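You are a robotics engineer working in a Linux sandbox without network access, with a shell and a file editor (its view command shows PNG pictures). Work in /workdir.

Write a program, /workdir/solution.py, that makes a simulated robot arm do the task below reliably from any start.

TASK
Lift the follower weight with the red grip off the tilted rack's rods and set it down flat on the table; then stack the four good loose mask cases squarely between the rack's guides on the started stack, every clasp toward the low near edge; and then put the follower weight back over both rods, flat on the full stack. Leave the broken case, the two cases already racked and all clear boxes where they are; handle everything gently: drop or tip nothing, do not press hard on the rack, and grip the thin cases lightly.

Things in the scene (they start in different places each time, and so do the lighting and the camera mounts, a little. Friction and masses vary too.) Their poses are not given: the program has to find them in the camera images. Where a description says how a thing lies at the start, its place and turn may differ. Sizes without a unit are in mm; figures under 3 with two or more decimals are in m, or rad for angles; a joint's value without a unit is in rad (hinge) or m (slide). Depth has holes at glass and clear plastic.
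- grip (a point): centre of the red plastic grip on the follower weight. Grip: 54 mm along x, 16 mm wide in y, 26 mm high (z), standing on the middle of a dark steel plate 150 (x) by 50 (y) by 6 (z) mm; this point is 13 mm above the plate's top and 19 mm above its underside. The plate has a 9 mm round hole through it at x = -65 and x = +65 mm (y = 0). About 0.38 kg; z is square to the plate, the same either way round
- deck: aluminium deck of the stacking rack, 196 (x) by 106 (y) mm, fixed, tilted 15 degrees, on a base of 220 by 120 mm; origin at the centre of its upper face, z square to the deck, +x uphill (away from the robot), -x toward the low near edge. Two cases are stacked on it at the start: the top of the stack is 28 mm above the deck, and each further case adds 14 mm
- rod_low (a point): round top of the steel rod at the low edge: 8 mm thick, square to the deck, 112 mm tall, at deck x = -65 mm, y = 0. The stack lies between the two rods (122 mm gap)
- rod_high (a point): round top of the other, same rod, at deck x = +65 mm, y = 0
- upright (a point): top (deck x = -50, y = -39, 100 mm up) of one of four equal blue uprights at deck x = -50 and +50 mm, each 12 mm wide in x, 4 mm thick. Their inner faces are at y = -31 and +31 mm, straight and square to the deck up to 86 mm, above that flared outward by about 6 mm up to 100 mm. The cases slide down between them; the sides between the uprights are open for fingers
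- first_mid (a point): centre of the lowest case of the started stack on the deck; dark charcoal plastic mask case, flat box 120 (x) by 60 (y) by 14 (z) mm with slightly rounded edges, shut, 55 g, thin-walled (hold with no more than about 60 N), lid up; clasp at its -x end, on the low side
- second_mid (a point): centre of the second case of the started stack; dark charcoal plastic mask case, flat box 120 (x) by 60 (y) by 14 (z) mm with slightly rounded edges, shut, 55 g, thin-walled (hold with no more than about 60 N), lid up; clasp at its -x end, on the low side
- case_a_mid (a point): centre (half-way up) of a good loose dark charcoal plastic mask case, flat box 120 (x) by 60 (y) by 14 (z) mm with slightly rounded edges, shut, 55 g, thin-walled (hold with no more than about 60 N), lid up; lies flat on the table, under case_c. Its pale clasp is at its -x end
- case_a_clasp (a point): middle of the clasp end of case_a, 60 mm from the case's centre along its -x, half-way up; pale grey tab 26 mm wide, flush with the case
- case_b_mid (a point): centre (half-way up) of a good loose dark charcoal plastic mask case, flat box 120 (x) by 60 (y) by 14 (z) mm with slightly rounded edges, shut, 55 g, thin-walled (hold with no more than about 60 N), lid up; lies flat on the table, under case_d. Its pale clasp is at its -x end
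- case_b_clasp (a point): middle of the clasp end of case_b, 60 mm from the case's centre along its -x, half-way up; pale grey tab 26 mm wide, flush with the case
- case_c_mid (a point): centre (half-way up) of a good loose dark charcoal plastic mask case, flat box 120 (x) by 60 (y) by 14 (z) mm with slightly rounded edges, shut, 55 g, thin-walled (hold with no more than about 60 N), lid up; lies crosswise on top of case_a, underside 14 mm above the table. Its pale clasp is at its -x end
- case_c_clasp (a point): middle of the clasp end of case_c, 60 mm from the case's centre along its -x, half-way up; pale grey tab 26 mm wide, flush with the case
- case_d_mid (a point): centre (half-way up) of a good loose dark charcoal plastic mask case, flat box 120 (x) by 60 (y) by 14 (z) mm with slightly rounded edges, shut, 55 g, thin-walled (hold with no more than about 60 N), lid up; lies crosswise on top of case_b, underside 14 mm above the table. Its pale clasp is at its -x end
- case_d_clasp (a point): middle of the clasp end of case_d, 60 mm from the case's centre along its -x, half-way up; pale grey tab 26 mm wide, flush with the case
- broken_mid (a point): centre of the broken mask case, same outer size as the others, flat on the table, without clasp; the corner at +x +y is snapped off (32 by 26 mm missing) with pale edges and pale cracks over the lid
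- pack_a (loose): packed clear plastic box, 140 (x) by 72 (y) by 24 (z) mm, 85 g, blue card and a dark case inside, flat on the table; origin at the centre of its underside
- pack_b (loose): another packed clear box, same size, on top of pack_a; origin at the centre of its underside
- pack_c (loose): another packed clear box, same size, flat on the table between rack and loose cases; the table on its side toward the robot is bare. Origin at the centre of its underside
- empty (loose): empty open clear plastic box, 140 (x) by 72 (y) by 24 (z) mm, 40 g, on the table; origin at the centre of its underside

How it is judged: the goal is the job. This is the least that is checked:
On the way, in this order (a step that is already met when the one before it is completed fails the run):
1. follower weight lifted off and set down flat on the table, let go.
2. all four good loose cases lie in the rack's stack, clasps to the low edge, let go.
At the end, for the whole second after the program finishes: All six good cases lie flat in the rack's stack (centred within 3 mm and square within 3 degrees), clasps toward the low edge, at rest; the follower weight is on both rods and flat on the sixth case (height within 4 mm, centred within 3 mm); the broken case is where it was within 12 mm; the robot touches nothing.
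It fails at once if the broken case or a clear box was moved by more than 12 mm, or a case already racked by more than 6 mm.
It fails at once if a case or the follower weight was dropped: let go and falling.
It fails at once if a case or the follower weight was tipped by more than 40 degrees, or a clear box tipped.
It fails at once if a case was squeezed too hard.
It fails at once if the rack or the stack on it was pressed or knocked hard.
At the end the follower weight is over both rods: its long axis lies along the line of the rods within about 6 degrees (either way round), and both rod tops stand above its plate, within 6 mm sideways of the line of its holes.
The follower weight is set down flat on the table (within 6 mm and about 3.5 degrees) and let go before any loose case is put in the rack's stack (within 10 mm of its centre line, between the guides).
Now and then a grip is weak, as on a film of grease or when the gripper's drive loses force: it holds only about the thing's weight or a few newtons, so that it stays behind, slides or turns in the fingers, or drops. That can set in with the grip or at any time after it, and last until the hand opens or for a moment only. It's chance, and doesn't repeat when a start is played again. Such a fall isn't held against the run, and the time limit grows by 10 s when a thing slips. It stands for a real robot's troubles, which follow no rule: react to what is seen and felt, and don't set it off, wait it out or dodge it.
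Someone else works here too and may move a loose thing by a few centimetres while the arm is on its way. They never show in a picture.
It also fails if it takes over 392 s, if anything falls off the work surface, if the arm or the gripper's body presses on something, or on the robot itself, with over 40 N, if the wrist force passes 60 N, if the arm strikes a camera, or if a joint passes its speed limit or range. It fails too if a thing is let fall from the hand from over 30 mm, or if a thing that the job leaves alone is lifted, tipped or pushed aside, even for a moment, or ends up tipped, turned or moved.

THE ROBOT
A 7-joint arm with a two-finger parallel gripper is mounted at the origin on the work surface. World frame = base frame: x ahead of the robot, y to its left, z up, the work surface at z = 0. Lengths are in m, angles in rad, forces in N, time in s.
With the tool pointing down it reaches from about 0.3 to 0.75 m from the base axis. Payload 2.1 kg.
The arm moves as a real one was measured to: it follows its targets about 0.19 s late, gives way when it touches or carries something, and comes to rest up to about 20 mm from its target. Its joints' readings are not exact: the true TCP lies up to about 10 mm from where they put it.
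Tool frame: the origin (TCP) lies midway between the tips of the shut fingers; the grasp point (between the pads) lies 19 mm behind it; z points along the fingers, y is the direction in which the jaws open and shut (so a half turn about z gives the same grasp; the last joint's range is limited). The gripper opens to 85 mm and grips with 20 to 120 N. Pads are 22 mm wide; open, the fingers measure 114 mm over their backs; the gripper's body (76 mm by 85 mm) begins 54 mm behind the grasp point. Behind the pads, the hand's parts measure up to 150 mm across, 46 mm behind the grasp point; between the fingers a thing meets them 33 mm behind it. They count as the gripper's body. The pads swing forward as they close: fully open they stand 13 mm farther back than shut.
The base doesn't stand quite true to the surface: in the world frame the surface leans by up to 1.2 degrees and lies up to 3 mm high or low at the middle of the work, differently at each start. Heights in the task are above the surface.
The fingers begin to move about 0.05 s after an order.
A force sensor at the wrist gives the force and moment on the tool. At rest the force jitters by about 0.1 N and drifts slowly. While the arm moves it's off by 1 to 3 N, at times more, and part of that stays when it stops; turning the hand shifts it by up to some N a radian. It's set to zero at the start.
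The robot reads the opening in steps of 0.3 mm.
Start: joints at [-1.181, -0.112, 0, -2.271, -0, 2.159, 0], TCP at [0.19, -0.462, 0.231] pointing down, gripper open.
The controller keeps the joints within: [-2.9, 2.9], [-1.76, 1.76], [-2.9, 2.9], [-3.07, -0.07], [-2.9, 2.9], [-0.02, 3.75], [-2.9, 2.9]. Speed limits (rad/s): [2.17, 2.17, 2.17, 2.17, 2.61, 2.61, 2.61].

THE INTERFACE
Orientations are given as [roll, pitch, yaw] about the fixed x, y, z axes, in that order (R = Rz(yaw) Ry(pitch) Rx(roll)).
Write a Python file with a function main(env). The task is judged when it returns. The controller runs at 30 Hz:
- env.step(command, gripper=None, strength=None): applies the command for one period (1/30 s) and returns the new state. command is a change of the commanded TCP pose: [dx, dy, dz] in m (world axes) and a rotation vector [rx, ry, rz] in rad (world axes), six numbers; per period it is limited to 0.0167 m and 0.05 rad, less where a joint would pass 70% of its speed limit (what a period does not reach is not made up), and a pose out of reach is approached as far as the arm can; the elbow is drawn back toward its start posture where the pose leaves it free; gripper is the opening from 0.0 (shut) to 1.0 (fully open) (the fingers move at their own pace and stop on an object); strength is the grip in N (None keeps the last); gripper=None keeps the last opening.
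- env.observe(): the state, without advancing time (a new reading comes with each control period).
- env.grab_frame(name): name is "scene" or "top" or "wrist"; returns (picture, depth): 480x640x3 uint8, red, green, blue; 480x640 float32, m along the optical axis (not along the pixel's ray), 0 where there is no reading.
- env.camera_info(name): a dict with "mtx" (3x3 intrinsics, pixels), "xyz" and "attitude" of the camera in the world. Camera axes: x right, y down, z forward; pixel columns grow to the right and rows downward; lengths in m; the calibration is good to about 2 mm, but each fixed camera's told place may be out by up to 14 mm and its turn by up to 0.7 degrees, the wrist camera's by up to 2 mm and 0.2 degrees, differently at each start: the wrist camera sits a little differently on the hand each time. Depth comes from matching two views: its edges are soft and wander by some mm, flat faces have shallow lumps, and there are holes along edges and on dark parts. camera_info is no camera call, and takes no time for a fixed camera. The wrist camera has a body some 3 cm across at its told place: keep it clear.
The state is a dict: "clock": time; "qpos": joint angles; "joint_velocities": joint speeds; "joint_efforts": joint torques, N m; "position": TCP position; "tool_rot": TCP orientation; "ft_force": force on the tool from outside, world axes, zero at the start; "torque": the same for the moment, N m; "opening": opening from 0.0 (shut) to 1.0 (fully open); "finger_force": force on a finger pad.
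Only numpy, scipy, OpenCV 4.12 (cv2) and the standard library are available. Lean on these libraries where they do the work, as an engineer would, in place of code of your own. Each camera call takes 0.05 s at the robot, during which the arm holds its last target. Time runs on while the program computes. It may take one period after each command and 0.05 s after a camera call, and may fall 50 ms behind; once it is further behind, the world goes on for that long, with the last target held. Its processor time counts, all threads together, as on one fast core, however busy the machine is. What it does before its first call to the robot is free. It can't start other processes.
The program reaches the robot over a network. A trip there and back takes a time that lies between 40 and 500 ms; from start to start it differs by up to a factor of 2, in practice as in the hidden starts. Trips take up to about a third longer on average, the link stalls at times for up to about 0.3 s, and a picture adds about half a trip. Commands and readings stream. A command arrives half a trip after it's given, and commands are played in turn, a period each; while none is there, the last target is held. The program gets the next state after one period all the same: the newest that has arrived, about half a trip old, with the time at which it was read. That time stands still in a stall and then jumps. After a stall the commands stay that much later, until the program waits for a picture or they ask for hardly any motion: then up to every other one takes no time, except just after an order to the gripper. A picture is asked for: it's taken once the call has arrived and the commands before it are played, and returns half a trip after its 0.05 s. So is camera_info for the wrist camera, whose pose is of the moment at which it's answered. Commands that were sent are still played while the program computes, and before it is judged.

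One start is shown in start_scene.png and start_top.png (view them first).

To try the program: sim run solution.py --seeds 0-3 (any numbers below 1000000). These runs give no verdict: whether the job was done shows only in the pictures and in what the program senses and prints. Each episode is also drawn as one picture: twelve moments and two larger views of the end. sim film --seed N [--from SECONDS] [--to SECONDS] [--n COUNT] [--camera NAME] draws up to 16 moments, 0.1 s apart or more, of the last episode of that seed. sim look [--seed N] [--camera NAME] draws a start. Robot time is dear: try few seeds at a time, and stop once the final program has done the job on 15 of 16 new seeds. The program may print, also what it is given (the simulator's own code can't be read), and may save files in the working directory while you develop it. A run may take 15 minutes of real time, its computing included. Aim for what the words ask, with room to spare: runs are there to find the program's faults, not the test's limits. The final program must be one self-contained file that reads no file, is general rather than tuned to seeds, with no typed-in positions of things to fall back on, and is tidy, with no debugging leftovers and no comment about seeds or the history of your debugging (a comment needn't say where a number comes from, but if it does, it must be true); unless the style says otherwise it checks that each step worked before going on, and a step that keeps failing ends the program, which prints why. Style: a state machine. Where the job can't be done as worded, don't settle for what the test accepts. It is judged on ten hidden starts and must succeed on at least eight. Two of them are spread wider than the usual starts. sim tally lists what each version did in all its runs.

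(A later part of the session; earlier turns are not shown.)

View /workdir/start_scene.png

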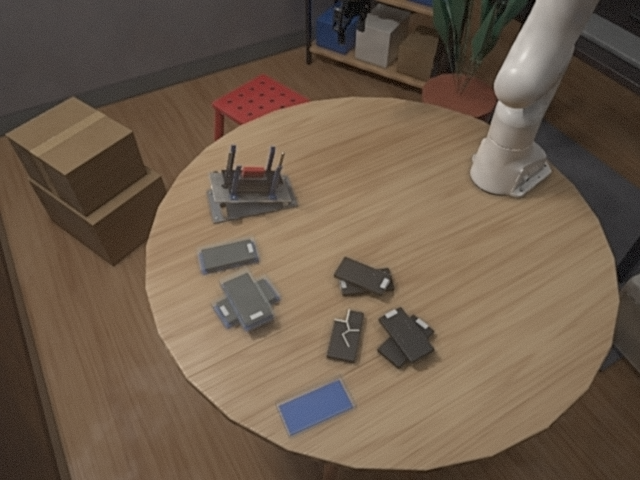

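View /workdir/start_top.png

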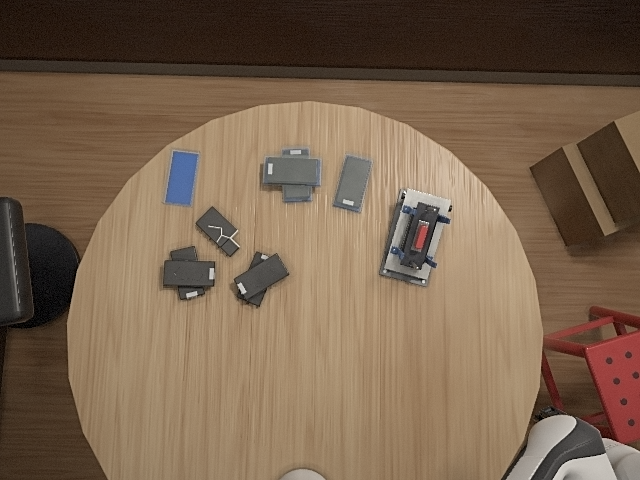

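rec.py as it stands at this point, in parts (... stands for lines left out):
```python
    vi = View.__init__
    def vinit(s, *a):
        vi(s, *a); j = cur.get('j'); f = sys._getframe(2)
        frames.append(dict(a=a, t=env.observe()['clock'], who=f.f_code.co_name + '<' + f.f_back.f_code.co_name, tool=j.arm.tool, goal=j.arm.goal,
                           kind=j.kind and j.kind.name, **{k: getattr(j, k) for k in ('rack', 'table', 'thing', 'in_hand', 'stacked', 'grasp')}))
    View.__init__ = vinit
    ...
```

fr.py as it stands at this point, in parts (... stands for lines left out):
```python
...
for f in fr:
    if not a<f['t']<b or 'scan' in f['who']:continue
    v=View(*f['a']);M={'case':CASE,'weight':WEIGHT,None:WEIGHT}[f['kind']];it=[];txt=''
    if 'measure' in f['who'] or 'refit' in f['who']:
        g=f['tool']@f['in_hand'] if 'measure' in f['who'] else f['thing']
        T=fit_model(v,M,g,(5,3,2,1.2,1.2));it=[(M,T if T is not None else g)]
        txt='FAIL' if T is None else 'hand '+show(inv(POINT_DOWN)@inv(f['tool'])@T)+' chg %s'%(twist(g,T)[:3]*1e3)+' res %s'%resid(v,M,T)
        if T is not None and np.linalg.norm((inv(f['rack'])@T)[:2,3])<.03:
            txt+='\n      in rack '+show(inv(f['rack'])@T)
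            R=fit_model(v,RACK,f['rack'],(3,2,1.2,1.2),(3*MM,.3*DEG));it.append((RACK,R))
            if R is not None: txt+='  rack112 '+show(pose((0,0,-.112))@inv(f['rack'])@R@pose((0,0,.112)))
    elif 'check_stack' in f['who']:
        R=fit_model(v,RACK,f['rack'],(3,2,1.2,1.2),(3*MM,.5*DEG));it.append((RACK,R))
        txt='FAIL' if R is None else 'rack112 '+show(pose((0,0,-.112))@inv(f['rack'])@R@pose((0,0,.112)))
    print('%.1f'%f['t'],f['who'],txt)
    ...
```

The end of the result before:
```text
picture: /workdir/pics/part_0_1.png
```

```bash
cd /workdir; cp solution.py v_a.py; python3 - <<'E'
s=open('solution.py').read()
def rep(a,b):
    global s
    assert s.count(a)==1,(s.count(a),a)
    s=s.replace(a,b)
def between(a,b,new):
    global s
    i=s.index(a);j=s.index(b,i);s=s[:i]+new+s[j:]

between("def fingers_fit(","def red_points(",'''def hand_fits(view, table, case, grasp, opening):
    """Whether there is room for the fingers beside a case, and for the hand above it."""
    across = np.arange(35, opening / MM / 2 + 17, 2)
    below_boxes = height_over(table, case[:3, 3]) < 28 * MM
    for side in (-1, 1):
        rise = view.rise(case, grid(np.arange(-13, 14, 2) + grasp[0, 3] / MM, side * across, -4))
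        blocked = (rise > 0) & (rise < 70 * MM)
        if below_boxes:
            blocked |= np.isnan(rise)       # a clear box reads no depth
        if blocked.mean() > 0.06:
            return False
    cloud = view.points[::3, ::3][view.valid[::3, ::3]]
    cloud = cloud[apply(inv(view.camera), cloud)[:, 2] > 0.165]      # beyond the fingers
    x, y, z = apply(inv(case @ grasp), cloud).T / MM
    return not any(np.sum((x > back) & (x < front) & (np.abs(y) < half) & (-z > above)) > 10
                   for back, front, half, above in HAND_BOXES)


''')
rep("BESIDE_CLASP = grid((-56, -54, -52), (-23, -19, 19, 23), 7)\n","""BESIDE_CLASP = grid((-56, -54, -52), (-23, -19, 19, 23), 7)
# Linkage, body and camera with some clearance, in mm: tool x from and to, half width, height over the TCP.
HAND_BOXES = ((-24, 24, 78, 45), (-42, 42, 47, 68), (-92, -42, 25, 115))
""")
rep("DITHER = 1.45 * np.array([1, 1, 1, -1, -1, 1, 1])\n","DITHER = np.array([1.7, 1.9, 1.7, -1.9, -1.4, 1.4, 1.4])        # in units of each joint's friction\n")
rep("        self.poses = deque([self.tool], DITHER_PERIOD)\n","        self.poses = deque([(self.state[\"clock\"], self.tool)], 3 * DITHER_PERIOD)\n")
between("    @property\n    def error(","    @property\n    def dropped",'''    def errors(self):
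        """Twists from the tool to the goal, averaged over the last two dither cycles of readings."""
        twists = [twist(tool, self.goal) for _, tool in self.poses]
        return np.mean(twists[:DITHER_PERIOD], 0), np.mean(twists[-DITHER_PERIOD:], 0)

    @property
    def error(self):
        return self.errors()[1]

''')
rep("deque([(self.state[\"clock\"], self.tool)], 3 * DITHER_PERIOD)","deque([self.tool], 2 * DITHER_PERIOD)")
rep("[twist(tool, self.goal) for _, tool in self.poses]","[twist(tool, self.goal) for tool in self.poses]")
rep('''Twists from the tool to the goal, averaged over the last two dither cycles of readings.''','''Mean twist from the tool to the goal, over the last dither cycle but one and over the last.''')
rep('''    def tick(self, goal=None, fine=False, gripper=None, strength=None):
        """One control period."""''','''    def tick(self, goal=None, dither=0.0, gripper=None, strength=None):
        """One control period."""''')
rep("np.clip(fine - self.dither, -0.2, 0.2)","np.clip(dither - self.dither, -0.25, 0.25)")
between("        self.state = self.env.step(command","    def route(",'''        clock = self.state["clock"]
        self.state = self.env.step(command, gripper, strength)
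        self.sent, self.goal = moved(self.sent, command), goal
        self.fresh = self.state["clock"] > clock
        if self.fresh:
            self.forces.append(self.state["ft_force"])
            self.poses.append(self.tool)

    def hold(self, seconds, dither=0.0):
        for _ in range(int(seconds * RATE)):
            self.tick(dither=dither)

    def arrival(self):
        """Keep yielding the goal until the readings show the tool at it, or at rest short of it."""
        for waited in range(self.lag + 2 * RATE):
            earlier, error = self.errors()
            there = np.linalg.norm(error[:3]) < 1.5 * MM and waited > self.lag / 2
            still = np.linalg.norm((error - earlier)[:3]) < 0.4 * MM and waited > self.lag + 2
            if self.fresh and (there or still):
                return
            yield self.goal

    def settle(self, tolerance, timeout=4.0):
        """Close in on the goal in free space, to within a tolerance along each tool axis."""
        self.follow(self.arrival(), np.inf, 1.0)
        self.hold(0.3, 1.0)
        bound = np.repeat((0.02, 0.06), 3)
        for _ in range(int(timeout * RATE)):
            error = self.error
            if self.dropped or (np.all(np.abs(error[:3] @ self.goal[:3, :3]) < tolerance)
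                                and np.linalg.norm(error[3:]) < 0.3 * DEG):
                return
            self.trim = np.clip(self.trim + self.fresh * error * 0.5 / (self.lag + 12), -bound, bound)
            self.tick(dither=1.0)

    def follow(self, goals, limit, dither=0.0):
        """Run through goals. False if the load is lost, or the force changes by more than limit."""
        start = self.force
        for goal in goals:
            self.tick(goal, dither)
            if self.dropped:
                return False
            if np.linalg.norm(self.force - start) > limit:
                self.give_way()
                return False
        return True

    def give_way(self):
        """Take the goal back to where the tool is."""
        start, back = self.goal, twist(self.goal, self.tool)
        for share in np.linspace(0, 1, 6)[1:]:
            self.tick(moved(start, back * share))
        self.hold(self.lag / RATE)

    def line(self, target, speed, limit=10.0, dither=0.8, wait=False):
        """Move straight to a target and, if asked to, wait for the readings to get there."""
        start, way = self.goal, twist(self.goal, target)
        duration = max(np.linalg.norm(way[:3]) / speed, np.linalg.norm(way[3:]) / 0.6, 0.1)
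        shares = eased(np.linspace(0, 1, int(duration * RATE) + 1), 1.5 + 15 * speed)
        goals = [moved(start, way * share) for share in shares]
        return self.follow(chain(goals, self.arrival() if wait else ()), limit, dither)

''')
rep("from functools import cached_property\n","from functools import cached_property\nfrom itertools import chain\n")
rep("        self.ticks = 0\n","        self.ticks = 0\n        self.fresh = True           # whether the last period brought a new reading\n")
rep("        self.held_width = None\n\n    @property","        self.held_width = None      # of the thing between the fingers\n\n    @property")
between("    def grip(self","    def calibrate",'''    def open_to(self, width, wait=False):
        self.held_width = None
        self.tick(gripper=width / FULL_OPENING)
        for _ in range(3 * RATE if wait else 0):
            if self.opening > width - 4 * MM:
                return
            self.tick()

    def close_on(self, width, strength):
        """Close the fingers, slowly at the touch, and tell whether they hold something this wide."""
        for step in np.arange(width + 8 * MM, width - 3 * MM, -1.2 * MM):
            self.tick(dither=0.6, gripper=step / FULL_OPENING, strength=strength)
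        self.tick(gripper=0.0)
        openings = deque(maxlen=4)
        for _ in range(3 * RATE):
            self.tick()
            if self.fresh:
                openings.append(self.opening)
            if len(openings) == 4 and np.ptp(openings) < 0.7 * MM and self.opening < width + 3 * MM:
                break
        if abs(self.opening - width) < 3 * MM:
            self.held_width = width
        return self.held_width is not None

    def look(self):
        """A wrist picture with the arm at rest."""
        self.hold(0.27)
        rgb, depth = self.env.grab_frame("wrist")
        self.state = self.env.observe()
        return View(rgb, depth, self.intrinsics, self.tool @ self.mount)

''')
i=s.index("# ---------------------------------------------------------------- the job")
s=s[:i]+'''# ---------------------------------------------------------------- the job

# load: its weight; grasp: the tool in the thing's frame; underside: its height in that frame;
# opening: of the fingers on the way in and out; hover: how far above the grasp they are clear of it;
# aim: how closely it is lined up over the rods, along the tool's axes.
Kind = namedtuple("Kind", "name model load strength width opening grasp underside hover aim")
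MASK_CASE = Kind("case", CASE, load=0.54, strength=28, width=60 * MM, opening=76 * MM,
                 grasp=pose((0, 0, -8.5 * MM)) @ POINT_DOWN, underside=-7 * MM, hover=24 * MM,
                 aim=np.array([0.5, 1.0, 1.5]) * MM)
FOLLOWER = Kind("weight", WEIGHT, load=3.7, strength=70, width=16 * MM, opening=45 * MM,
                grasp=pose((0, 0, 11 * MM)) @ POINT_DOWN, underside=0, hover=35 * MM,
                aim=np.array([0.4, 0.4, 1.5]) * MM)

GATE_HEIGHT = 160 * MM      # of the TCP over the deck, where the hand and its load clear the rods
OVER_RODS = 132 * MM        # of a load's underside over the deck, before and after it is in the rack
LOOK_HEIGHT = 105 * MM      # of the TCP over a thing that is being looked for
CARRY_HEIGHT = 85 * MM      # of the TCP over the table, clear of everything but the rack
PATIENCE = 5                # failures of one step before the job is given up
TIME_LIMIT = 385


class GiveUp(Exception):
    pass


class Job:
    """The state machine. Each state is a method that returns the next one, or None when done.

    Weight and cases go through the same handling states, approach to set_down or
    insert. Whenever the hand has emptied, on purpose or not, a looking state
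    sees how things stand and decides what is to be taken next.
    """

    def __init__(self, env):
        self.env, self.arm, self.map = env, Arm(env), TableMap()
        self.failures = Counter()   # since the stack last grew
        self.rack = self.table = None
        self.stacked = STARTED_STACK
        self.weight = None          # last known pose of the weight
        self.hint = None            # where a case is to be looked for
        self.barren = []            # places where no case could be taken or nothing laid down
        self.kind = None            # what is being handled,
        self.thing = None           # where it lies or is to lie,
        self.grasp = None           # the planned tool pose in its frame,
        self.opening = None         # the opening to approach it with,
        self.in_hand = None         # and its pose in the tool frame once gripped
        self.nudge = np.zeros(3)    # correction felt at a blocked entry into the rack

    def run(self):
        state = self.survey
        while state:
            if self.arm.state["clock"] > TIME_LIMIT:
                raise GiveUp("out of time")
            print(f"{self.arm.state['clock']:6.1f} s  {state.__name__}")
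            state = state()

    def note_failure(self, why):
        print(f"          {why}")
        self.failures[why] += 1
        if self.failures[why] >= PATIENCE:
            raise GiveUp(f"{why}, {PATIENCE} times")

    def retry(self, why, state):
        self.note_failure(why)
        return state

    def mishap(self, what, state):
        """Like retry, for a step with a load: that may have been lost instead."""
        return self.lost if self.arm.dropped else self.retry(f"the {self.kind.name} {what}", state)

    # ---- places

    def over_deck(self, height):
        return self.rack @ pose((0, 0, height))

    @property
    def gate(self):
        return self.over_deck(GATE_HEIGHT) @ POINT_DOWN

    def in_rack(self, frame):
        x, y, z = apply(inv(self.rack), frame[:3, 3])
        return abs(x) < 0.07 and abs(y) < 0.045 and z < GATE_HEIGHT - 10 * MM

    def from_rack(self, xy):
        return np.linalg.norm(xy - self.over_deck(ROD_TOP)[:2, 3], axis=-1)

    def safe_height(self, xy):
        """The least TCP height at which the hand can move about freely."""
        return np.interp(self.from_rack(xy), (0.17, 0.22), (self.gate[2, 3], self.table[2, 3] + CARRY_HEIGHT))

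    def look_pose(self, xy, yaw, height):
        turn = np.clip(wrap(yaw - azimuth(xy)), -WRIST_RANGE, WRIST_RANGE)
        below = on_table(self.table, xy, azimuth(xy) + turn)
        return below @ pose((0, 0, max(height, self.safe_height(xy) - below[2, 3]))) @ POINT_DOWN

    def holding_at(self, frame, height):
        """The tool pose that puts the held thing's underside this high over a frame."""
        return frame @ pose((0, 0, height - self.kind.underside)) @ inv(self.in_hand)

    def level_grasp(self, thing, grasp):
        """The grasp, swung about the jaws' axis so that the hand doesn't lean far with a thing askew."""
        upright = (self.rack if self.in_rack(thing) else self.table)[:3, 2] @ thing[:3, :3]
        lean = np.arctan2(upright[0], upright[2])
        swing = lean - np.clip(lean, -10 * DEG, 10 * DEG)
        return moved(grasp, np.array([0, 0, 11 * MM * abs(np.sin(swing)), 0, swing, 0]))

    # ---- moves and looks

    def travel(self, target):
        """Move to target above everything; a load goes low and over bare table where it can."""
        arm = self.arm
        if self.in_rack(arm.goal):
            rise = GATE_HEIGHT - apply(inv(self.rack), arm.goal[:3, 3])[2]
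            if not arm.line(moved(arm.goal, self.rack[:3, 2] * rise), 0.12, dither=0):
                return False
        if near(arm.goal, target, 15 * MM, 5 * DEG):
            return arm.line(target, 0.1)
        start, end = arm.goal[:3, 3], target[:3, 3]
        share = np.linspace(0, 1, 60)
        straight = np.linspace(start, end, 60)
        inward = -straight[30] * (1, 1, 0) / np.linalg.norm(straight[30, :2])
        bulge = np.outer(4 * share * (1 - share), inward) * np.linalg.norm(end - start)
        bows = [0] if arm.held_width is None else np.arange(0, 0.4, 0.05)

        def cost(path):
            over_things = self.map.room_at(path[1:, :2]) < 0.06
            cramped = np.linalg.norm(path[1:, :2], axis=1) < 0.32
            return np.linalg.norm(np.diff(path, axis=0), axis=1) @ (1 + 2 * over_things + 20 * cramped)

        path = min((straight + bow * bulge for bow in bows), key=cost)
        path[:, :2] *= np.maximum(1, 0.3 / np.linalg.norm(path[:, :2], axis=1, keepdims=True))
        path[:, 2] = np.maximum(path[:, 2], self.safe_height(path[:, :2]))
        return arm.route(np.vstack([start, path, end]), np.r_[0, share, 1], target)

    def back_off(self, distance):
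        self.arm.line(self.arm.goal @ pose((0, 0, -distance)), 0.08, limit=20.0, dither=0)

    def look_from(self, target):
        """Go to target with an empty hand and take a wrist picture."""
        while not self.travel(target):
            self.note_failure("the hand met something on its way")
            self.back_off(30 * MM)
        self.arm.hold(0.15)
        return self.arm.look()

    def scan_table(self):
        camera = self.env.camera_info("top")
        self.map.update(View(*self.env.grab_frame("top"), camera["mtx"],
                             pose_from_rpy(camera["xyz"], camera["attitude"])))

    def find_near(self, view, expected):
        """Things of the kind being handled, sought afresh around a pose."""
        if self.kind is FOLLOWER:
            weight = find_weight(view, expected[:3, 3], expected[:3, 0])
            return [] if weight is None else [weight]
        return find_cases(view, self.table, view.project(expected[:3, 3])[1])

    def refit_thing(self):
        """Look whether the thing still lies where it was seen, and measure it more closely."""
        found = fit_model(self.arm.look(), self.kind.model, self.thing)
        if found is None or not near(found, self.thing, 6 * MM, 5 * DEG):
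            return False
        self.thing = found
        return True

    def measure_in_hand(self, view):
        """Measure where the held thing sits in the hand; False if it isn't seen there."""
        if self.arm.dropped:
            return False
        expected = self.arm.tool @ self.in_hand
        found = fit_model(view, self.kind.model, expected)
        if found is None:
            found = next((f for f in self.find_near(view, expected) if gap(f, expected)[0] < 30 * MM), None)
        if found is not None:
            self.in_hand = inv(self.arm.tool) @ found
        return found is not None

    def fit_for_rack(self):
        """Whether the thing sits so squarely in the hand that both go between the guides."""
        off = self.in_hand @ self.kind.grasp
        return abs(off[0, 3]) < 4.5 * MM and abs(off[2, 3]) < 4.5 * MM and gap(off, pose())[1] < 3 * DEG

    def rests_on(self, frame):
        """Whether the held thing lies flat on the surface at a frame."""
        thing = inv(frame) @ self.arm.tool @ self.in_hand
        return thing[2, 3] + self.kind.underside + 60 * MM * tilt_of(thing) < 3 * MM

    def lower_onto(self, frame):
        """Lower the held thing the last few mm and hand its weight over to the surface."""
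        self.arm.line(self.holding_at(frame, -3.5 * MM), 0.014, limit=self.kind.load + 4, dither=0.5)
        self.arm.payload = 0.0
        self.arm.hold(0.3)
        self.measure_in_hand(self.arm.look())
        return not self.arm.dropped and self.rests_on(frame)

    def let_go(self):
        """Open the fingers, and note where the thing is to be looked for."""
        thing = self.arm.tool @ self.in_hand
        self.arm.payload = 0.0
        self.arm.open_to(self.opening, wait=True)
        self.thing = thing
        if self.kind is FOLLOWER:
            self.weight = thing
        else:
            self.hint = Hint(thing[:2, 3], yaw_of(thing), 1.5 * CASE_HEIGHT)

    def look_again(self):
        """The state that looks for the thing last handled."""
        if self.kind is FOLLOWER:
            return self.look_at_weight
        at_rack = self.in_rack(self.thing) or self.from_rack(self.thing[:2, 3]) < 0.08
        return self.check_stack if at_rack else self.look_at_case

    # ---- states: finding the rack

    def survey(self):
        self.scan_table()
        self.rack, self.table = self.map.rough_rack(), pose()
        if self.rack is None:
            return self.retry("the top camera doesn't see the red grip", self.survey)
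        return self.locate_rack

    def locate_rack(self):
        """Measure the rack from two heights, which also calibrates the joint readings."""
        arm, sightings = self.arm, []
        self.travel(self.over_deck(GATE_HEIGHT + 80 * MM) @ POINT_DOWN)
        for height in (GATE_HEIGHT + 80 * MM, GATE_HEIGHT - 15 * MM):
            arm.line(self.over_deck(height) @ POINT_DOWN, 0.12)
            arm.hold(0.6, dither=1.0)
            view = arm.look()
            weight = find_weight(view, self.rack[:3, 3], self.rack[:3, 0])
            rack = None if weight is None else fit_model(
                view, RACK, weight @ pose((0, 0, -STARTED_STACK * CASE_HEIGHT)))
            if rack is None:
                self.rack = self.rack if weight is None else weight @ pose((0, 0, -20 * MM))
                return self.retry("the wrist camera can't make out the rack", self.locate_rack)
            self.rack = rack
            sightings.append((arm.state["qpos"], inv(arm.tool) @ self.over_deck(ROD_TOP)))
        table, before = find_table(view, self.table, (25, 10, 4, 2)), arm.tool
        arm.calibrate(sightings)
        self.rack, self.table, self.weight = (arm.tool @ inv(before) @ f for f in (rack, table, weight))
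        self.map.shift = (self.rack - self.map.rough_rack())[:2, 3]
        return self.choose_weight

    # ---- states: seeing how things stand and choosing what to take

    def look_at_weight(self):
        """See whether the weight lies where it should by now: on the table, or on the full stack."""
        self.kind, unseen = FOLLOWER, "the weight isn't to be seen"
        self.arm.open_to(FULL_OPENING)
        xyz, misses = self.weight[:3, 3], self.failures[unseen]
        if (self.in_rack(self.weight) or self.from_rack(xyz[:2]) < 0.06) and not misses:
            heading = self.rack[:3, 0]
            view = self.look_from(self.gate)
        else:
            heading = self.weight[:3, 0] * np.copysign(1, self.weight[:2, 0] @ xyz[:2])
            view = self.look_from(self.look_pose(xyz[:2], azimuth(heading), 0.125 + 0.06 * misses))
        weight = find_weight(view, xyz, heading)
        if weight is None:
            red = red_points(view, xyz, 0.4)
            if red is not None:
                self.weight = moved(self.weight, red.mean(0) - xyz)
            return self.retry(unseen, self.look_at_weight)
        del self.failures[unseen]
        self.weight = weight
        if self.stacked == FULL_STACK:
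            seated = near(weight, self.over_deck(FULL_STACK * CASE_HEIGHT), 2.5 * MM, 2.5 * DEG)
            return None if seated else self.choose_weight
        lying = inv(find_table(view, self.table)) @ weight
        parked = abs(lying[2, 3]) < 2.5 * MM and tilt_of(lying) < 2.5 * DEG
        return self.check_stack if parked else self.choose_weight

    def choose_weight(self):
        self.kind, self.thing, self.opening = FOLLOWER, self.weight, FOLLOWER.opening
        self.grasp = self.level_grasp(self.weight, FOLLOWER.grasp)
        return self.approach

    def check_stack(self):
        """Count the stack from above, and see that its top case lies right."""
        self.kind, unclear = MASK_CASE, "the top of the stack can't be made out"
        view = self.look_from(self.gate @ pose((0, 0, -25 * MM * self.failures[unclear])))
        seen = apply(inv(self.rack), view.points[::2, ::2][view.valid[::2, ::2]])
        top = seen[(np.abs(seen[:, 0]) < 40 * MM) & (np.abs(seen[:, 1]) < 22 * MM) & (seen[:, 2] < 0.15), 2]
        if len(top) < 100:
            return self.retry(unclear, self.check_stack)
        count = round(np.median(top) / CASE_HEIGHT)
        seat = self.over_deck((count - 0.5) * CASE_HEIGHT)
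        flat = np.percentile(np.abs(top - count * CASE_HEIGHT), 90) < 3 * MM
        if flat and count <= FULL_STACK and has_clasp(view, seat):
            if count > self.stacked:
                self.failures.clear()
                self.barren, self.nudge = [], np.zeros(3)
            self.stacked = count
            print(f"          {count} cases in the rack")
            return self.look_at_weight if count == FULL_STACK else self.choose_case
        askew = [c for c in self.find_near(view, seat) if self.in_rack(c)
                 and apply(inv(self.rack), c[:3, 3])[2] > self.stacked * CASE_HEIGHT]
        if not askew:
            return self.retry(unclear, self.check_stack)
        self.thing, self.opening = max(askew, key=lambda c: c[2, 3]), MASK_CASE.opening
        turn = HALF_TURN if self.thing[:3, 0] @ self.rack[:3, 0] < 0 else pose()
        self.grasp = self.level_grasp(self.thing, turn @ MASK_CASE.grasp)
        return self.retry("a case lies askew in the rack", self.approach)

    def choose_case(self):
        """Choose by the top camera where to look for a case, the highest first."""
        self.scan_table()
        missing = "the top camera sees no loose case"
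        clasps, lumps = self.map.case_hints()
        for hint in clasps + (lumps if self.failures[missing] else []):
            x, y, _ = apply(inv(self.rack), np.r_[hint.xy, self.rack[2, 3]])
            on_rack = abs(x) < 0.115 and abs(y) < 0.065
            if not on_rack and all(np.linalg.norm(hint.xy - xy) > 0.04
                                   for xy in self.barren + [self.weight[:2, 3]]):
                self.hint = hint
                return self.look_at_case
        if self.failures[missing]:
            self.barren = []
        return self.retry(missing, self.stand_aside)

    def stand_aside(self):
        """Take the arm out of the top camera's view of the table."""
        self.look_from(kinematics(START_JOINTS)[0])
        return self.choose_case

    def look_at_case(self):
        """Find an uncovered good case at the hint, and a way to grip it."""
        self.kind = MASK_CASE
        xy, yaw, height = self.hint
        if abs(wrap(yaw - azimuth(xy))) > WRIST_RANGE + 0.1:
            yaw += np.pi
        self.arm.open_to(FULL_OPENING)
        view = self.look_from(self.look_pose(xy, yaw, height + LOOK_HEIGHT))
        cases = self.free_cases(view, height)
        if not cases:
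            view = self.look_from(self.look_pose(xy, yaw, height + 2.2 * LOOK_HEIGHT))
            cases = self.free_cases(view, height)
        for case in sorted(cases, key=lambda c: np.linalg.norm(c[:2, 3] - xy)):
            self.hint = Hint(case[:2, 3], yaw_of(case), height_over(self.table, case[:3, 3]) + 7 * MM)
            if np.linalg.norm(case[:2, 3] - xy) > 45 * MM:
                return self.retry("the case lies elsewhere than thought", self.look_at_case)
            turns = [turn for turn in (pose(), HALF_TURN) if abs(wrist_turn(case @ turn)) < WRIST_RANGE]
            for along, turn, opening in product((0, -20, 20, -38, 38), turns, (MASK_CASE.opening, 68 * MM)):
                grasp = self.level_grasp(case, pose((along * MM, 0, 0)) @ turn @ MASK_CASE.grasp)
                if hand_fits(view, self.table, case, grasp, opening):
                    self.thing, self.grasp, self.opening = case, grasp, opening
                    return self.approach
        self.barren.append(xy)
        return self.retry("no case can be taken here", self.check_stack)

    def free_cases(self, view, height):
        self.table = find_table(view, self.table)
        return [c for c in find_cases(view, self.table, view.camera[2, 3] - height)
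                if not is_covered(view, c) and not self.in_rack(c)]

    # ---- states: handling

    def approach(self):
        """Bring the open fingers down around the thing, looking on the way whether it has moved."""
        arm, name = self.arm, self.kind.name
        arm.open_to(self.opening)
        hover = self.thing @ self.grasp @ pose((0, 0, -self.kind.hover))
        above = hover @ pose((0, 0, min(0, (inv(hover) @ arm.goal)[2, 3])))
        clear = near(arm.goal, above, 12 * MM, 12 * DEG) or arm.route(
            np.linspace(arm.goal[:3, 3], above[:3, 3], 20), np.linspace(0, 1, 20), above)
        if not (clear and arm.line(hover, 0.09, dither=1.0)):
            self.back_off(30 * MM)
            return self.retry(f"the hand met something above the {name}", self.look_again())
        arm.hold(0.3, dither=1.0)
        if not self.refit_thing():
            return self.retry(f"the {name} isn't where it was seen", self.look_again())
        down = arm.line(self.thing @ self.grasp, 0.03, limit=5.0, dither=1.0, wait=True)
        if not (down and np.linalg.norm(arm.error[:3]) < 6 * MM and self.refit_thing()):
            self.back_off(self.kind.hover)
            return self.retry(f"the fingers didn't get around the {name}", self.look_again())
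        tolerance = np.array([2.5, 2.5, 1.2]) * MM
        if np.any(np.abs((inv(arm.tool) @ self.thing @ self.grasp)[:3, 3]) > tolerance):
            arm.line(self.thing @ self.grasp, 0.02, limit=5.0)
            arm.settle(tolerance, timeout=1.0)
        return self.grip

    def grip(self):
        self.in_hand = inv(self.grasp)
        if self.arm.close_on(self.kind.width, self.kind.strength):
            return self.lift
        self.let_go()
        self.back_off(self.kind.hover)
        return self.retry(f"the fingers didn't close on the {self.kind.name}", self.look_again())

    def lift(self):
        """Lift the thing clear, out of the rack if it is in there, and see how it sits in the hand."""
        arm, kind = self.arm, self.kind
        start, rise = arm.goal, UP * 22 * MM
        if self.in_rack(self.thing):
            height = apply(inv(self.rack), self.thing[:3, 3])[2] + kind.underside
            droop = 75 * MM * np.sin(tilt_of(inv(self.rack) @ self.thing))
            rise = self.rack[:3, 2] * max(OVER_RODS + droop - height, 22 * MM)
            arm.give_way()
        arm.payload = kind.load
        if arm.line(moved(arm.goal, rise), 0.045, limit=kind.load + 8) and self.measure_in_hand(arm.look()):
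            for_rack = kind is MASK_CASE or self.stacked == FULL_STACK
            return self.carry_to_rack if for_rack and self.fit_for_rack() else self.carry_to_table
        if arm.dropped:
            return self.lost
        arm.line(start, 0.025, limit=kind.load + 4, wait=True)
        self.let_go()
        self.back_off(kind.hover)
        return self.retry(f"the {kind.name} didn't come up cleanly", self.look_again())

    def lost(self):
        self.arm.held_width = None
        self.back_off(10 * MM)
        self.let_go()
        return self.retry(f"the {self.kind.name} slipped out of the fingers", self.look_again())

    def carry_to_table(self):
        """Take the thing to a bare spot: the weight to wait there, anything else to be gripped anew."""
        arm = self.arm
        avoid = [(self.rack[:2, 3], 0.24)] + [(xy, 0.1) for xy in self.barren]
        if self.kind is FOLLOWER:
            side = azimuth(self.rack[:2, 3]) - 0.35
            spot = self.map.free_spot(0.4 * np.array([np.cos(side), np.sin(side)]), 0.12, avoid)
        else:
            spot = self.map.free_spot(arm.goal[:2, 3], 0.11, avoid + [(self.weight[:2, 3], 0.19)])
        if spot is None:
            raise GiveUp("there is no bare spot on the table")
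        # A case gripped the wrong way round is laid crosswise, where the wrist reaches both ways.
        reversed_grip = self.in_hand[0, 0] < 0
        turn = np.copysign(np.pi / 2, wrist_turn(arm.goal @ self.in_hand)) if reversed_grip else 0
        self.thing = on_table(self.table, spot, azimuth(spot) + turn)
        if self.travel(self.holding_at(self.thing, 30 * MM)):
            return self.set_down
        self.back_off(30 * MM)
        return self.mishap("met something on its way", self.carry_to_table)

    def set_down(self):
        arm = self.arm
        arm.hold(0.2, dither=1.0)
        view = arm.look()
        self.measure_in_hand(view)
        self.table = find_table(view, self.table)
        spot = on_table(self.table, self.thing[:2, 3], yaw_of(self.thing))
        if arm.line(self.holding_at(spot, 6 * MM), 0.04, limit=4.0) and self.lower_onto(spot):
            self.let_go()
            self.back_off(20 * MM)
            return self.look_again()
        if arm.dropped:
            return self.lost
        if self.failures[f"the {self.kind.name} didn't come to lie flat on the table"]:
            self.barren.append(spot[:2, 3])
        arm.payload = self.kind.load
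        self.back_off(25 * MM)
        return self.mishap("didn't come to lie flat on the table", self.carry_to_table)

    def carry_to_rack(self):
        if self.travel(self.holding_at(self.rack, OVER_RODS)):
            return self.line_up
        self.back_off(30 * MM)
        return self.mishap("met something on its way", self.carry_to_table)

    def line_up(self):
        """Check the grip once more and bring the thing exactly over the rods."""
        arm = self.arm
        arm.hold(0.3, dither=1.0)
        if not (self.measure_in_hand(arm.look()) and self.fit_for_rack()):
            return self.mishap("has shifted in the fingers", self.carry_to_table)
        if not arm.line(self.holding_at(self.rack @ pose(self.nudge), ROD_TOP + 5 * MM), 0.03, 5.0, 1.0):
            self.back_off(15 * MM)
            return self.mishap("met the rack too early", self.line_up)
        arm.settle(self.kind.aim)
        return self.lost if arm.dropped else self.insert

    def insert(self):
        """Slide the thing down between or over the rods, and let go once it lies on the stack."""
        arm, axis = self.arm, self.rack @ pose(self.nudge)
        seat = self.over_deck(self.stacked * CASE_HEIGHT)
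        free = arm.force
        entered = (arm.line(self.holding_at(axis, ROD_TOP - 10 * MM), 0.014, limit=4.5, wait=True)
                   and arm.error[:3] @ axis[:3, 2] > -5 * MM)
        felt = (arm.force - free) @ axis[:3, :3]
        if entered and arm.line(self.holding_at(seat, 6 * MM), 0.04, limit=6.0) and self.lower_onto(seat):
            self.let_go()
            return self.look_again()
        if arm.dropped:
            return self.lost
        if not entered:
            self.nudge[:2] = np.clip(self.nudge[:2] + felt[:2] * 0.6 * MM, -2 * MM, 2 * MM)
        arm.payload = self.kind.load
        arm.line(self.holding_at(self.rack, OVER_RODS), 0.04, limit=self.kind.load + 10)
        return self.mishap("didn't go down onto the stack", self.line_up)


def main(env):
    try:
        Job(env).run()
        print("Done: six cases are stacked and the follower weight lies on them.")
    except GiveUp as reason:
        print(f"Stopped: {reason}.")
'''
rep("from itertools import chain","from itertools import chain, product")
rep("reaches=(4, 2, 1.2, 1.2), trust=(20 * MM, 20 * DEG)):","reaches=(5, 3, 2, 1.2, 1.2)):")
rep("reaches are the search widths (mm) of successive passes, trust the spread of the guess.","reaches are the search widths (mm) of successive passes.")
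rep("np.repeat(trust, 3) ** -2.0","np.repeat((20 * MM, 20 * DEG), 3) ** -2.0")
rep("class TableMap:","Hint = namedtuple(\"Hint\", \"xy yaw height\")\n\n\nclass TableMap:")
rep("Where to look for loose cases, as (xy, yaw or None, height): clasps, then any low lump.","Where to look for loose cases, highest first: a list by their clasps and one of all low lumps.")
rep("clasps.append((best[:2, 3] + self.shift, yaw_of(best), max(levels)))","clasps.append(Hint(best[:2, 3] + self.shift, yaw_of(best), max(levels)))")
rep("lumps.append((middle[:2] + self.shift, None, np.median(level[blob])))","lumps.append(Hint(middle[:2] + self.shift, azimuth(middle), np.median(level[blob])))")
rep("key=lambda hint: -hint[2]","key=lambda hint: -hint.height")
rep("        self.arm.held_width = None\n        self.back_off(10 * MM)\n        self.let_go()\n","        self.let_go()\n")
open('solution.py','w').write(s)
s=open('rec.py').read()
s=s.replace("who=f.f_code.co_name + '<' + f.f_back.f_code.co_name","who=f.f_code.co_name + '<' + f.f_back.f_code.co_name, held=j.arm.held_width")
open('rec.py','w').write(s)
s=open('fr.py').read()
s=s.replace("'measure' in f['who']","f['held']").replace(",(3*MM,.3*DEG)","").replace(",(3*MM,.5*DEG)","")
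open('fr.py','w').write(s)
E
cat > short.py <<'E'
import sys,re
for l in sys.stdin:
    m=re.match(r'\s+(\d+\.\d) s  (\w+)$',l)
    if m: print('%s@%.0f'%(m[2].replace('carry_','').replace('look_at_','L'),float(m[1])),end=' ')
    elif 'cases in the rack' in l: print('[%s]'%l.split()[0])
    else: print('\n>>'+l.strip() if not l.startswith('seed') else '\n\n'+l.strip(),end=' ')
E
rm d/run*; python3 -m pyflakes solution.py; sh mk.sh; time sim run dev.py --seeds 2-5 > o.txt; python3 short.py < o.txt
```

```text


seed 2: ran (197.09 s, 0.51 s of it while the program computed) 
>>peaks (forces smoothed over 0.04 s; joint_speed as a share of its limit): {'wrist_N': 5.68, 'joint_speed': 0.63} 
>>printed: 
>>lag 14 survey@0 locate_rack@0 choose_weight@7 approach@7 grip@13 lift@14 lost@16 
>>the weight slipped out of the fingers Lweight@16 choose_weight@19 approach@19 grip@24 lift@25 to_table@29 set_down@32 Lweight@37 check_stack@39 [2]
choose_case@42 Lcase@42 approach@46 grip@52 lift@52 to_rack@54 line_up@58 insert@61 check_stack@68 [3]
choose_case@71 Lcase@71 approach@74 grip@80 lift@80 to_rack@82 line_up@85 insert@88 check_stack@94 [4]
choose_case@97 Lcase@97 approach@102 grip@107 lift@108 to_rack@110 line_up@114 insert@116 check_stack@122 [5]
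choose_case@125 Lcase@125 approach@129 grip@134 lift@135 to_rack@137 line_up@140 insert@143 check_stack@148 [6]
Lweight@151 choose_weight@154 approach@154 grip@159 lift@160 to_rack@161 line_up@163 
>>the weight has shifted in the fingers to_table@164 set_down@167 Lweight@172 choose_weight@174 approach@174 grip@179 lift@180 to_rack@181 line_up@183 insert@188 Lweight@193 
>>Done: six cases are stacked and the follower weight lies on them. 
>>/workdir/d/run3759495.pkl wall 600 offsets [-0.  -0.6  1.6 -2.  14.3 -8.3  1.6] 

seed 3: ran (187.13 s, 0.43 s of it while the program computed) 
>>peaks (forces smoothed over 0.04 s; joint_speed as a share of its limit): {'wrist_N': 6.98, 'joint_speed': 0.42} 
>>printed: 
>>lag 12 survey@0 locate_rack@0 choose_weight@7 approach@7 grip@13 lift@14 to_table@18 set_down@20 Lweight@25 check_stack@27 [2]
choose_case@30 Lcase@30 approach@34 grip@40 lift@40 to_rack@42 line_up@46 insert@48 check_stack@55 [3]
choose_case@58 Lcase@58 approach@63 grip@69 lift@70 to_rack@71 line_up@75 insert@78 check_stack@85 [4]
choose_case@88 Lcase@88 approach@92 grip@98 lift@98 to_rack@100 line_up@104 insert@106 check_stack@113 [5]
choose_case@116 Lcase@116 approach@120 grip@128 lift@129 to_table@131 set_down@132 Lcase@138 approach@140 grip@145 lift@145 to_rack@147 line_up@150 insert@154 check_stack@159 [6]
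Lweight@162 choose_weight@165 approach@165 grip@170 lift@171 to_rack@173 line_up@175 insert@178 Lweight@183 
>>Done: six cases are stacked and the follower weight lies on them. 
>>/workdir/d/run3698196.pkl wall 539 offsets [-0.   1.2 -3.9  1.2 15.6 -9.7  0.3] 

seed 4: ran (181.46 s, 0.78 s of it while the program computed) 
>>peaks (forces smoothed over 0.04 s; joint_speed as a share of its limit): {'wrist_N': 5.46, 'joint_speed': 0.46} 
>>printed: 
>>lag 13 survey@0 locate_rack@0 choose_weight@8 approach@8 grip@13 lift@14 to_table@18 set_down@21 Lweight@26 check_stack@28 [2]
choose_case@30 Lcase@30 approach@35 grip@42 lift@42 to_rack@44 line_up@48 insert@51 check_stack@58 [3]
choose_case@61 Lcase@61 approach@65 grip@70 lift@71 to_rack@73 line_up@76 insert@79 check_stack@86 [4]
choose_case@89 Lcase@89 approach@92 grip@98 lift@98 lost@100 
>>the case slipped out of the fingers Lcase@101 approach@103 grip@110 lift@111 to_rack@113 line_up@116 insert@120 check_stack@126 [5]
choose_case@129 Lcase@129 approach@134 grip@139 lift@139 to_rack@141 line_up@144 insert@148 check_stack@153 [6]
Lweight@156 choose_weight@159 approach@159 grip@164 lift@165 to_rack@166 line_up@168 insert@172 Lweight@177 
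>>Done: six cases are stacked and the follower weight lies on them. 
>>/workdir/d/run3698807.pkl wall 539 offsets [ 0.  -0.2  1.2 -4.1 29.9 -8.5 -4.7] 

seed 5: ran (163.93 s, 0.57 s of it while the program computed) 
>>peaks (forces smoothed over 0.04 s; joint_speed as a share of its limit): {'wrist_N': 6.44, 'joint_speed': 0.62} 
>>printed: 
>>lag 12 survey@0 locate_rack@0 choose_weight@8 approach@8 grip@13 lift@14 to_table@17 set_down@20 Lweight@25 check_stack@27 [2]
choose_case@30 Lcase@30 approach@34 grip@40 lift@40 to_rack@42 line_up@45 insert@48 check_stack@55 [3]
choose_case@58 Lcase@58 approach@61 grip@67 lift@68 to_rack@70 line_up@73 insert@76 check_stack@82 [4]
choose_case@85 Lcase@85 approach@88 grip@94 lift@94 to_rack@96 line_up@99 insert@102 check_stack@108 [5]
choose_case@111 Lcase@111 approach@115 grip@121 lift@122 to_rack@124 line_up@127 insert@130 check_stack@135 [6]
Lweight@138 choose_weight@141 approach@141 grip@146 lift@147 to_rack@148 line_up@151 insert@155 Lweight@160 
>>Done: six cases are stacked and the follower weight lies on them. 
>>/workdir/d/run3659771.pkl wall 500 offsets [ 0.   1.2 -1.5 -0.1 16.9 -9.8 -0.2] 

seed 2 drawn, picture: /workdir/pics/film_15_2.png 

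seed 3 drawn, picture: /workdir/pics/film_15_3.png 

seed 4 drawn, picture: /workdir/pics/film_15_4.png 

seed 5 drawn, picture: /workdir/pics/film_15_5.png 
>>4 run 

real	10m16.996s
user	0m0.080s
sys	0m0.018s
```

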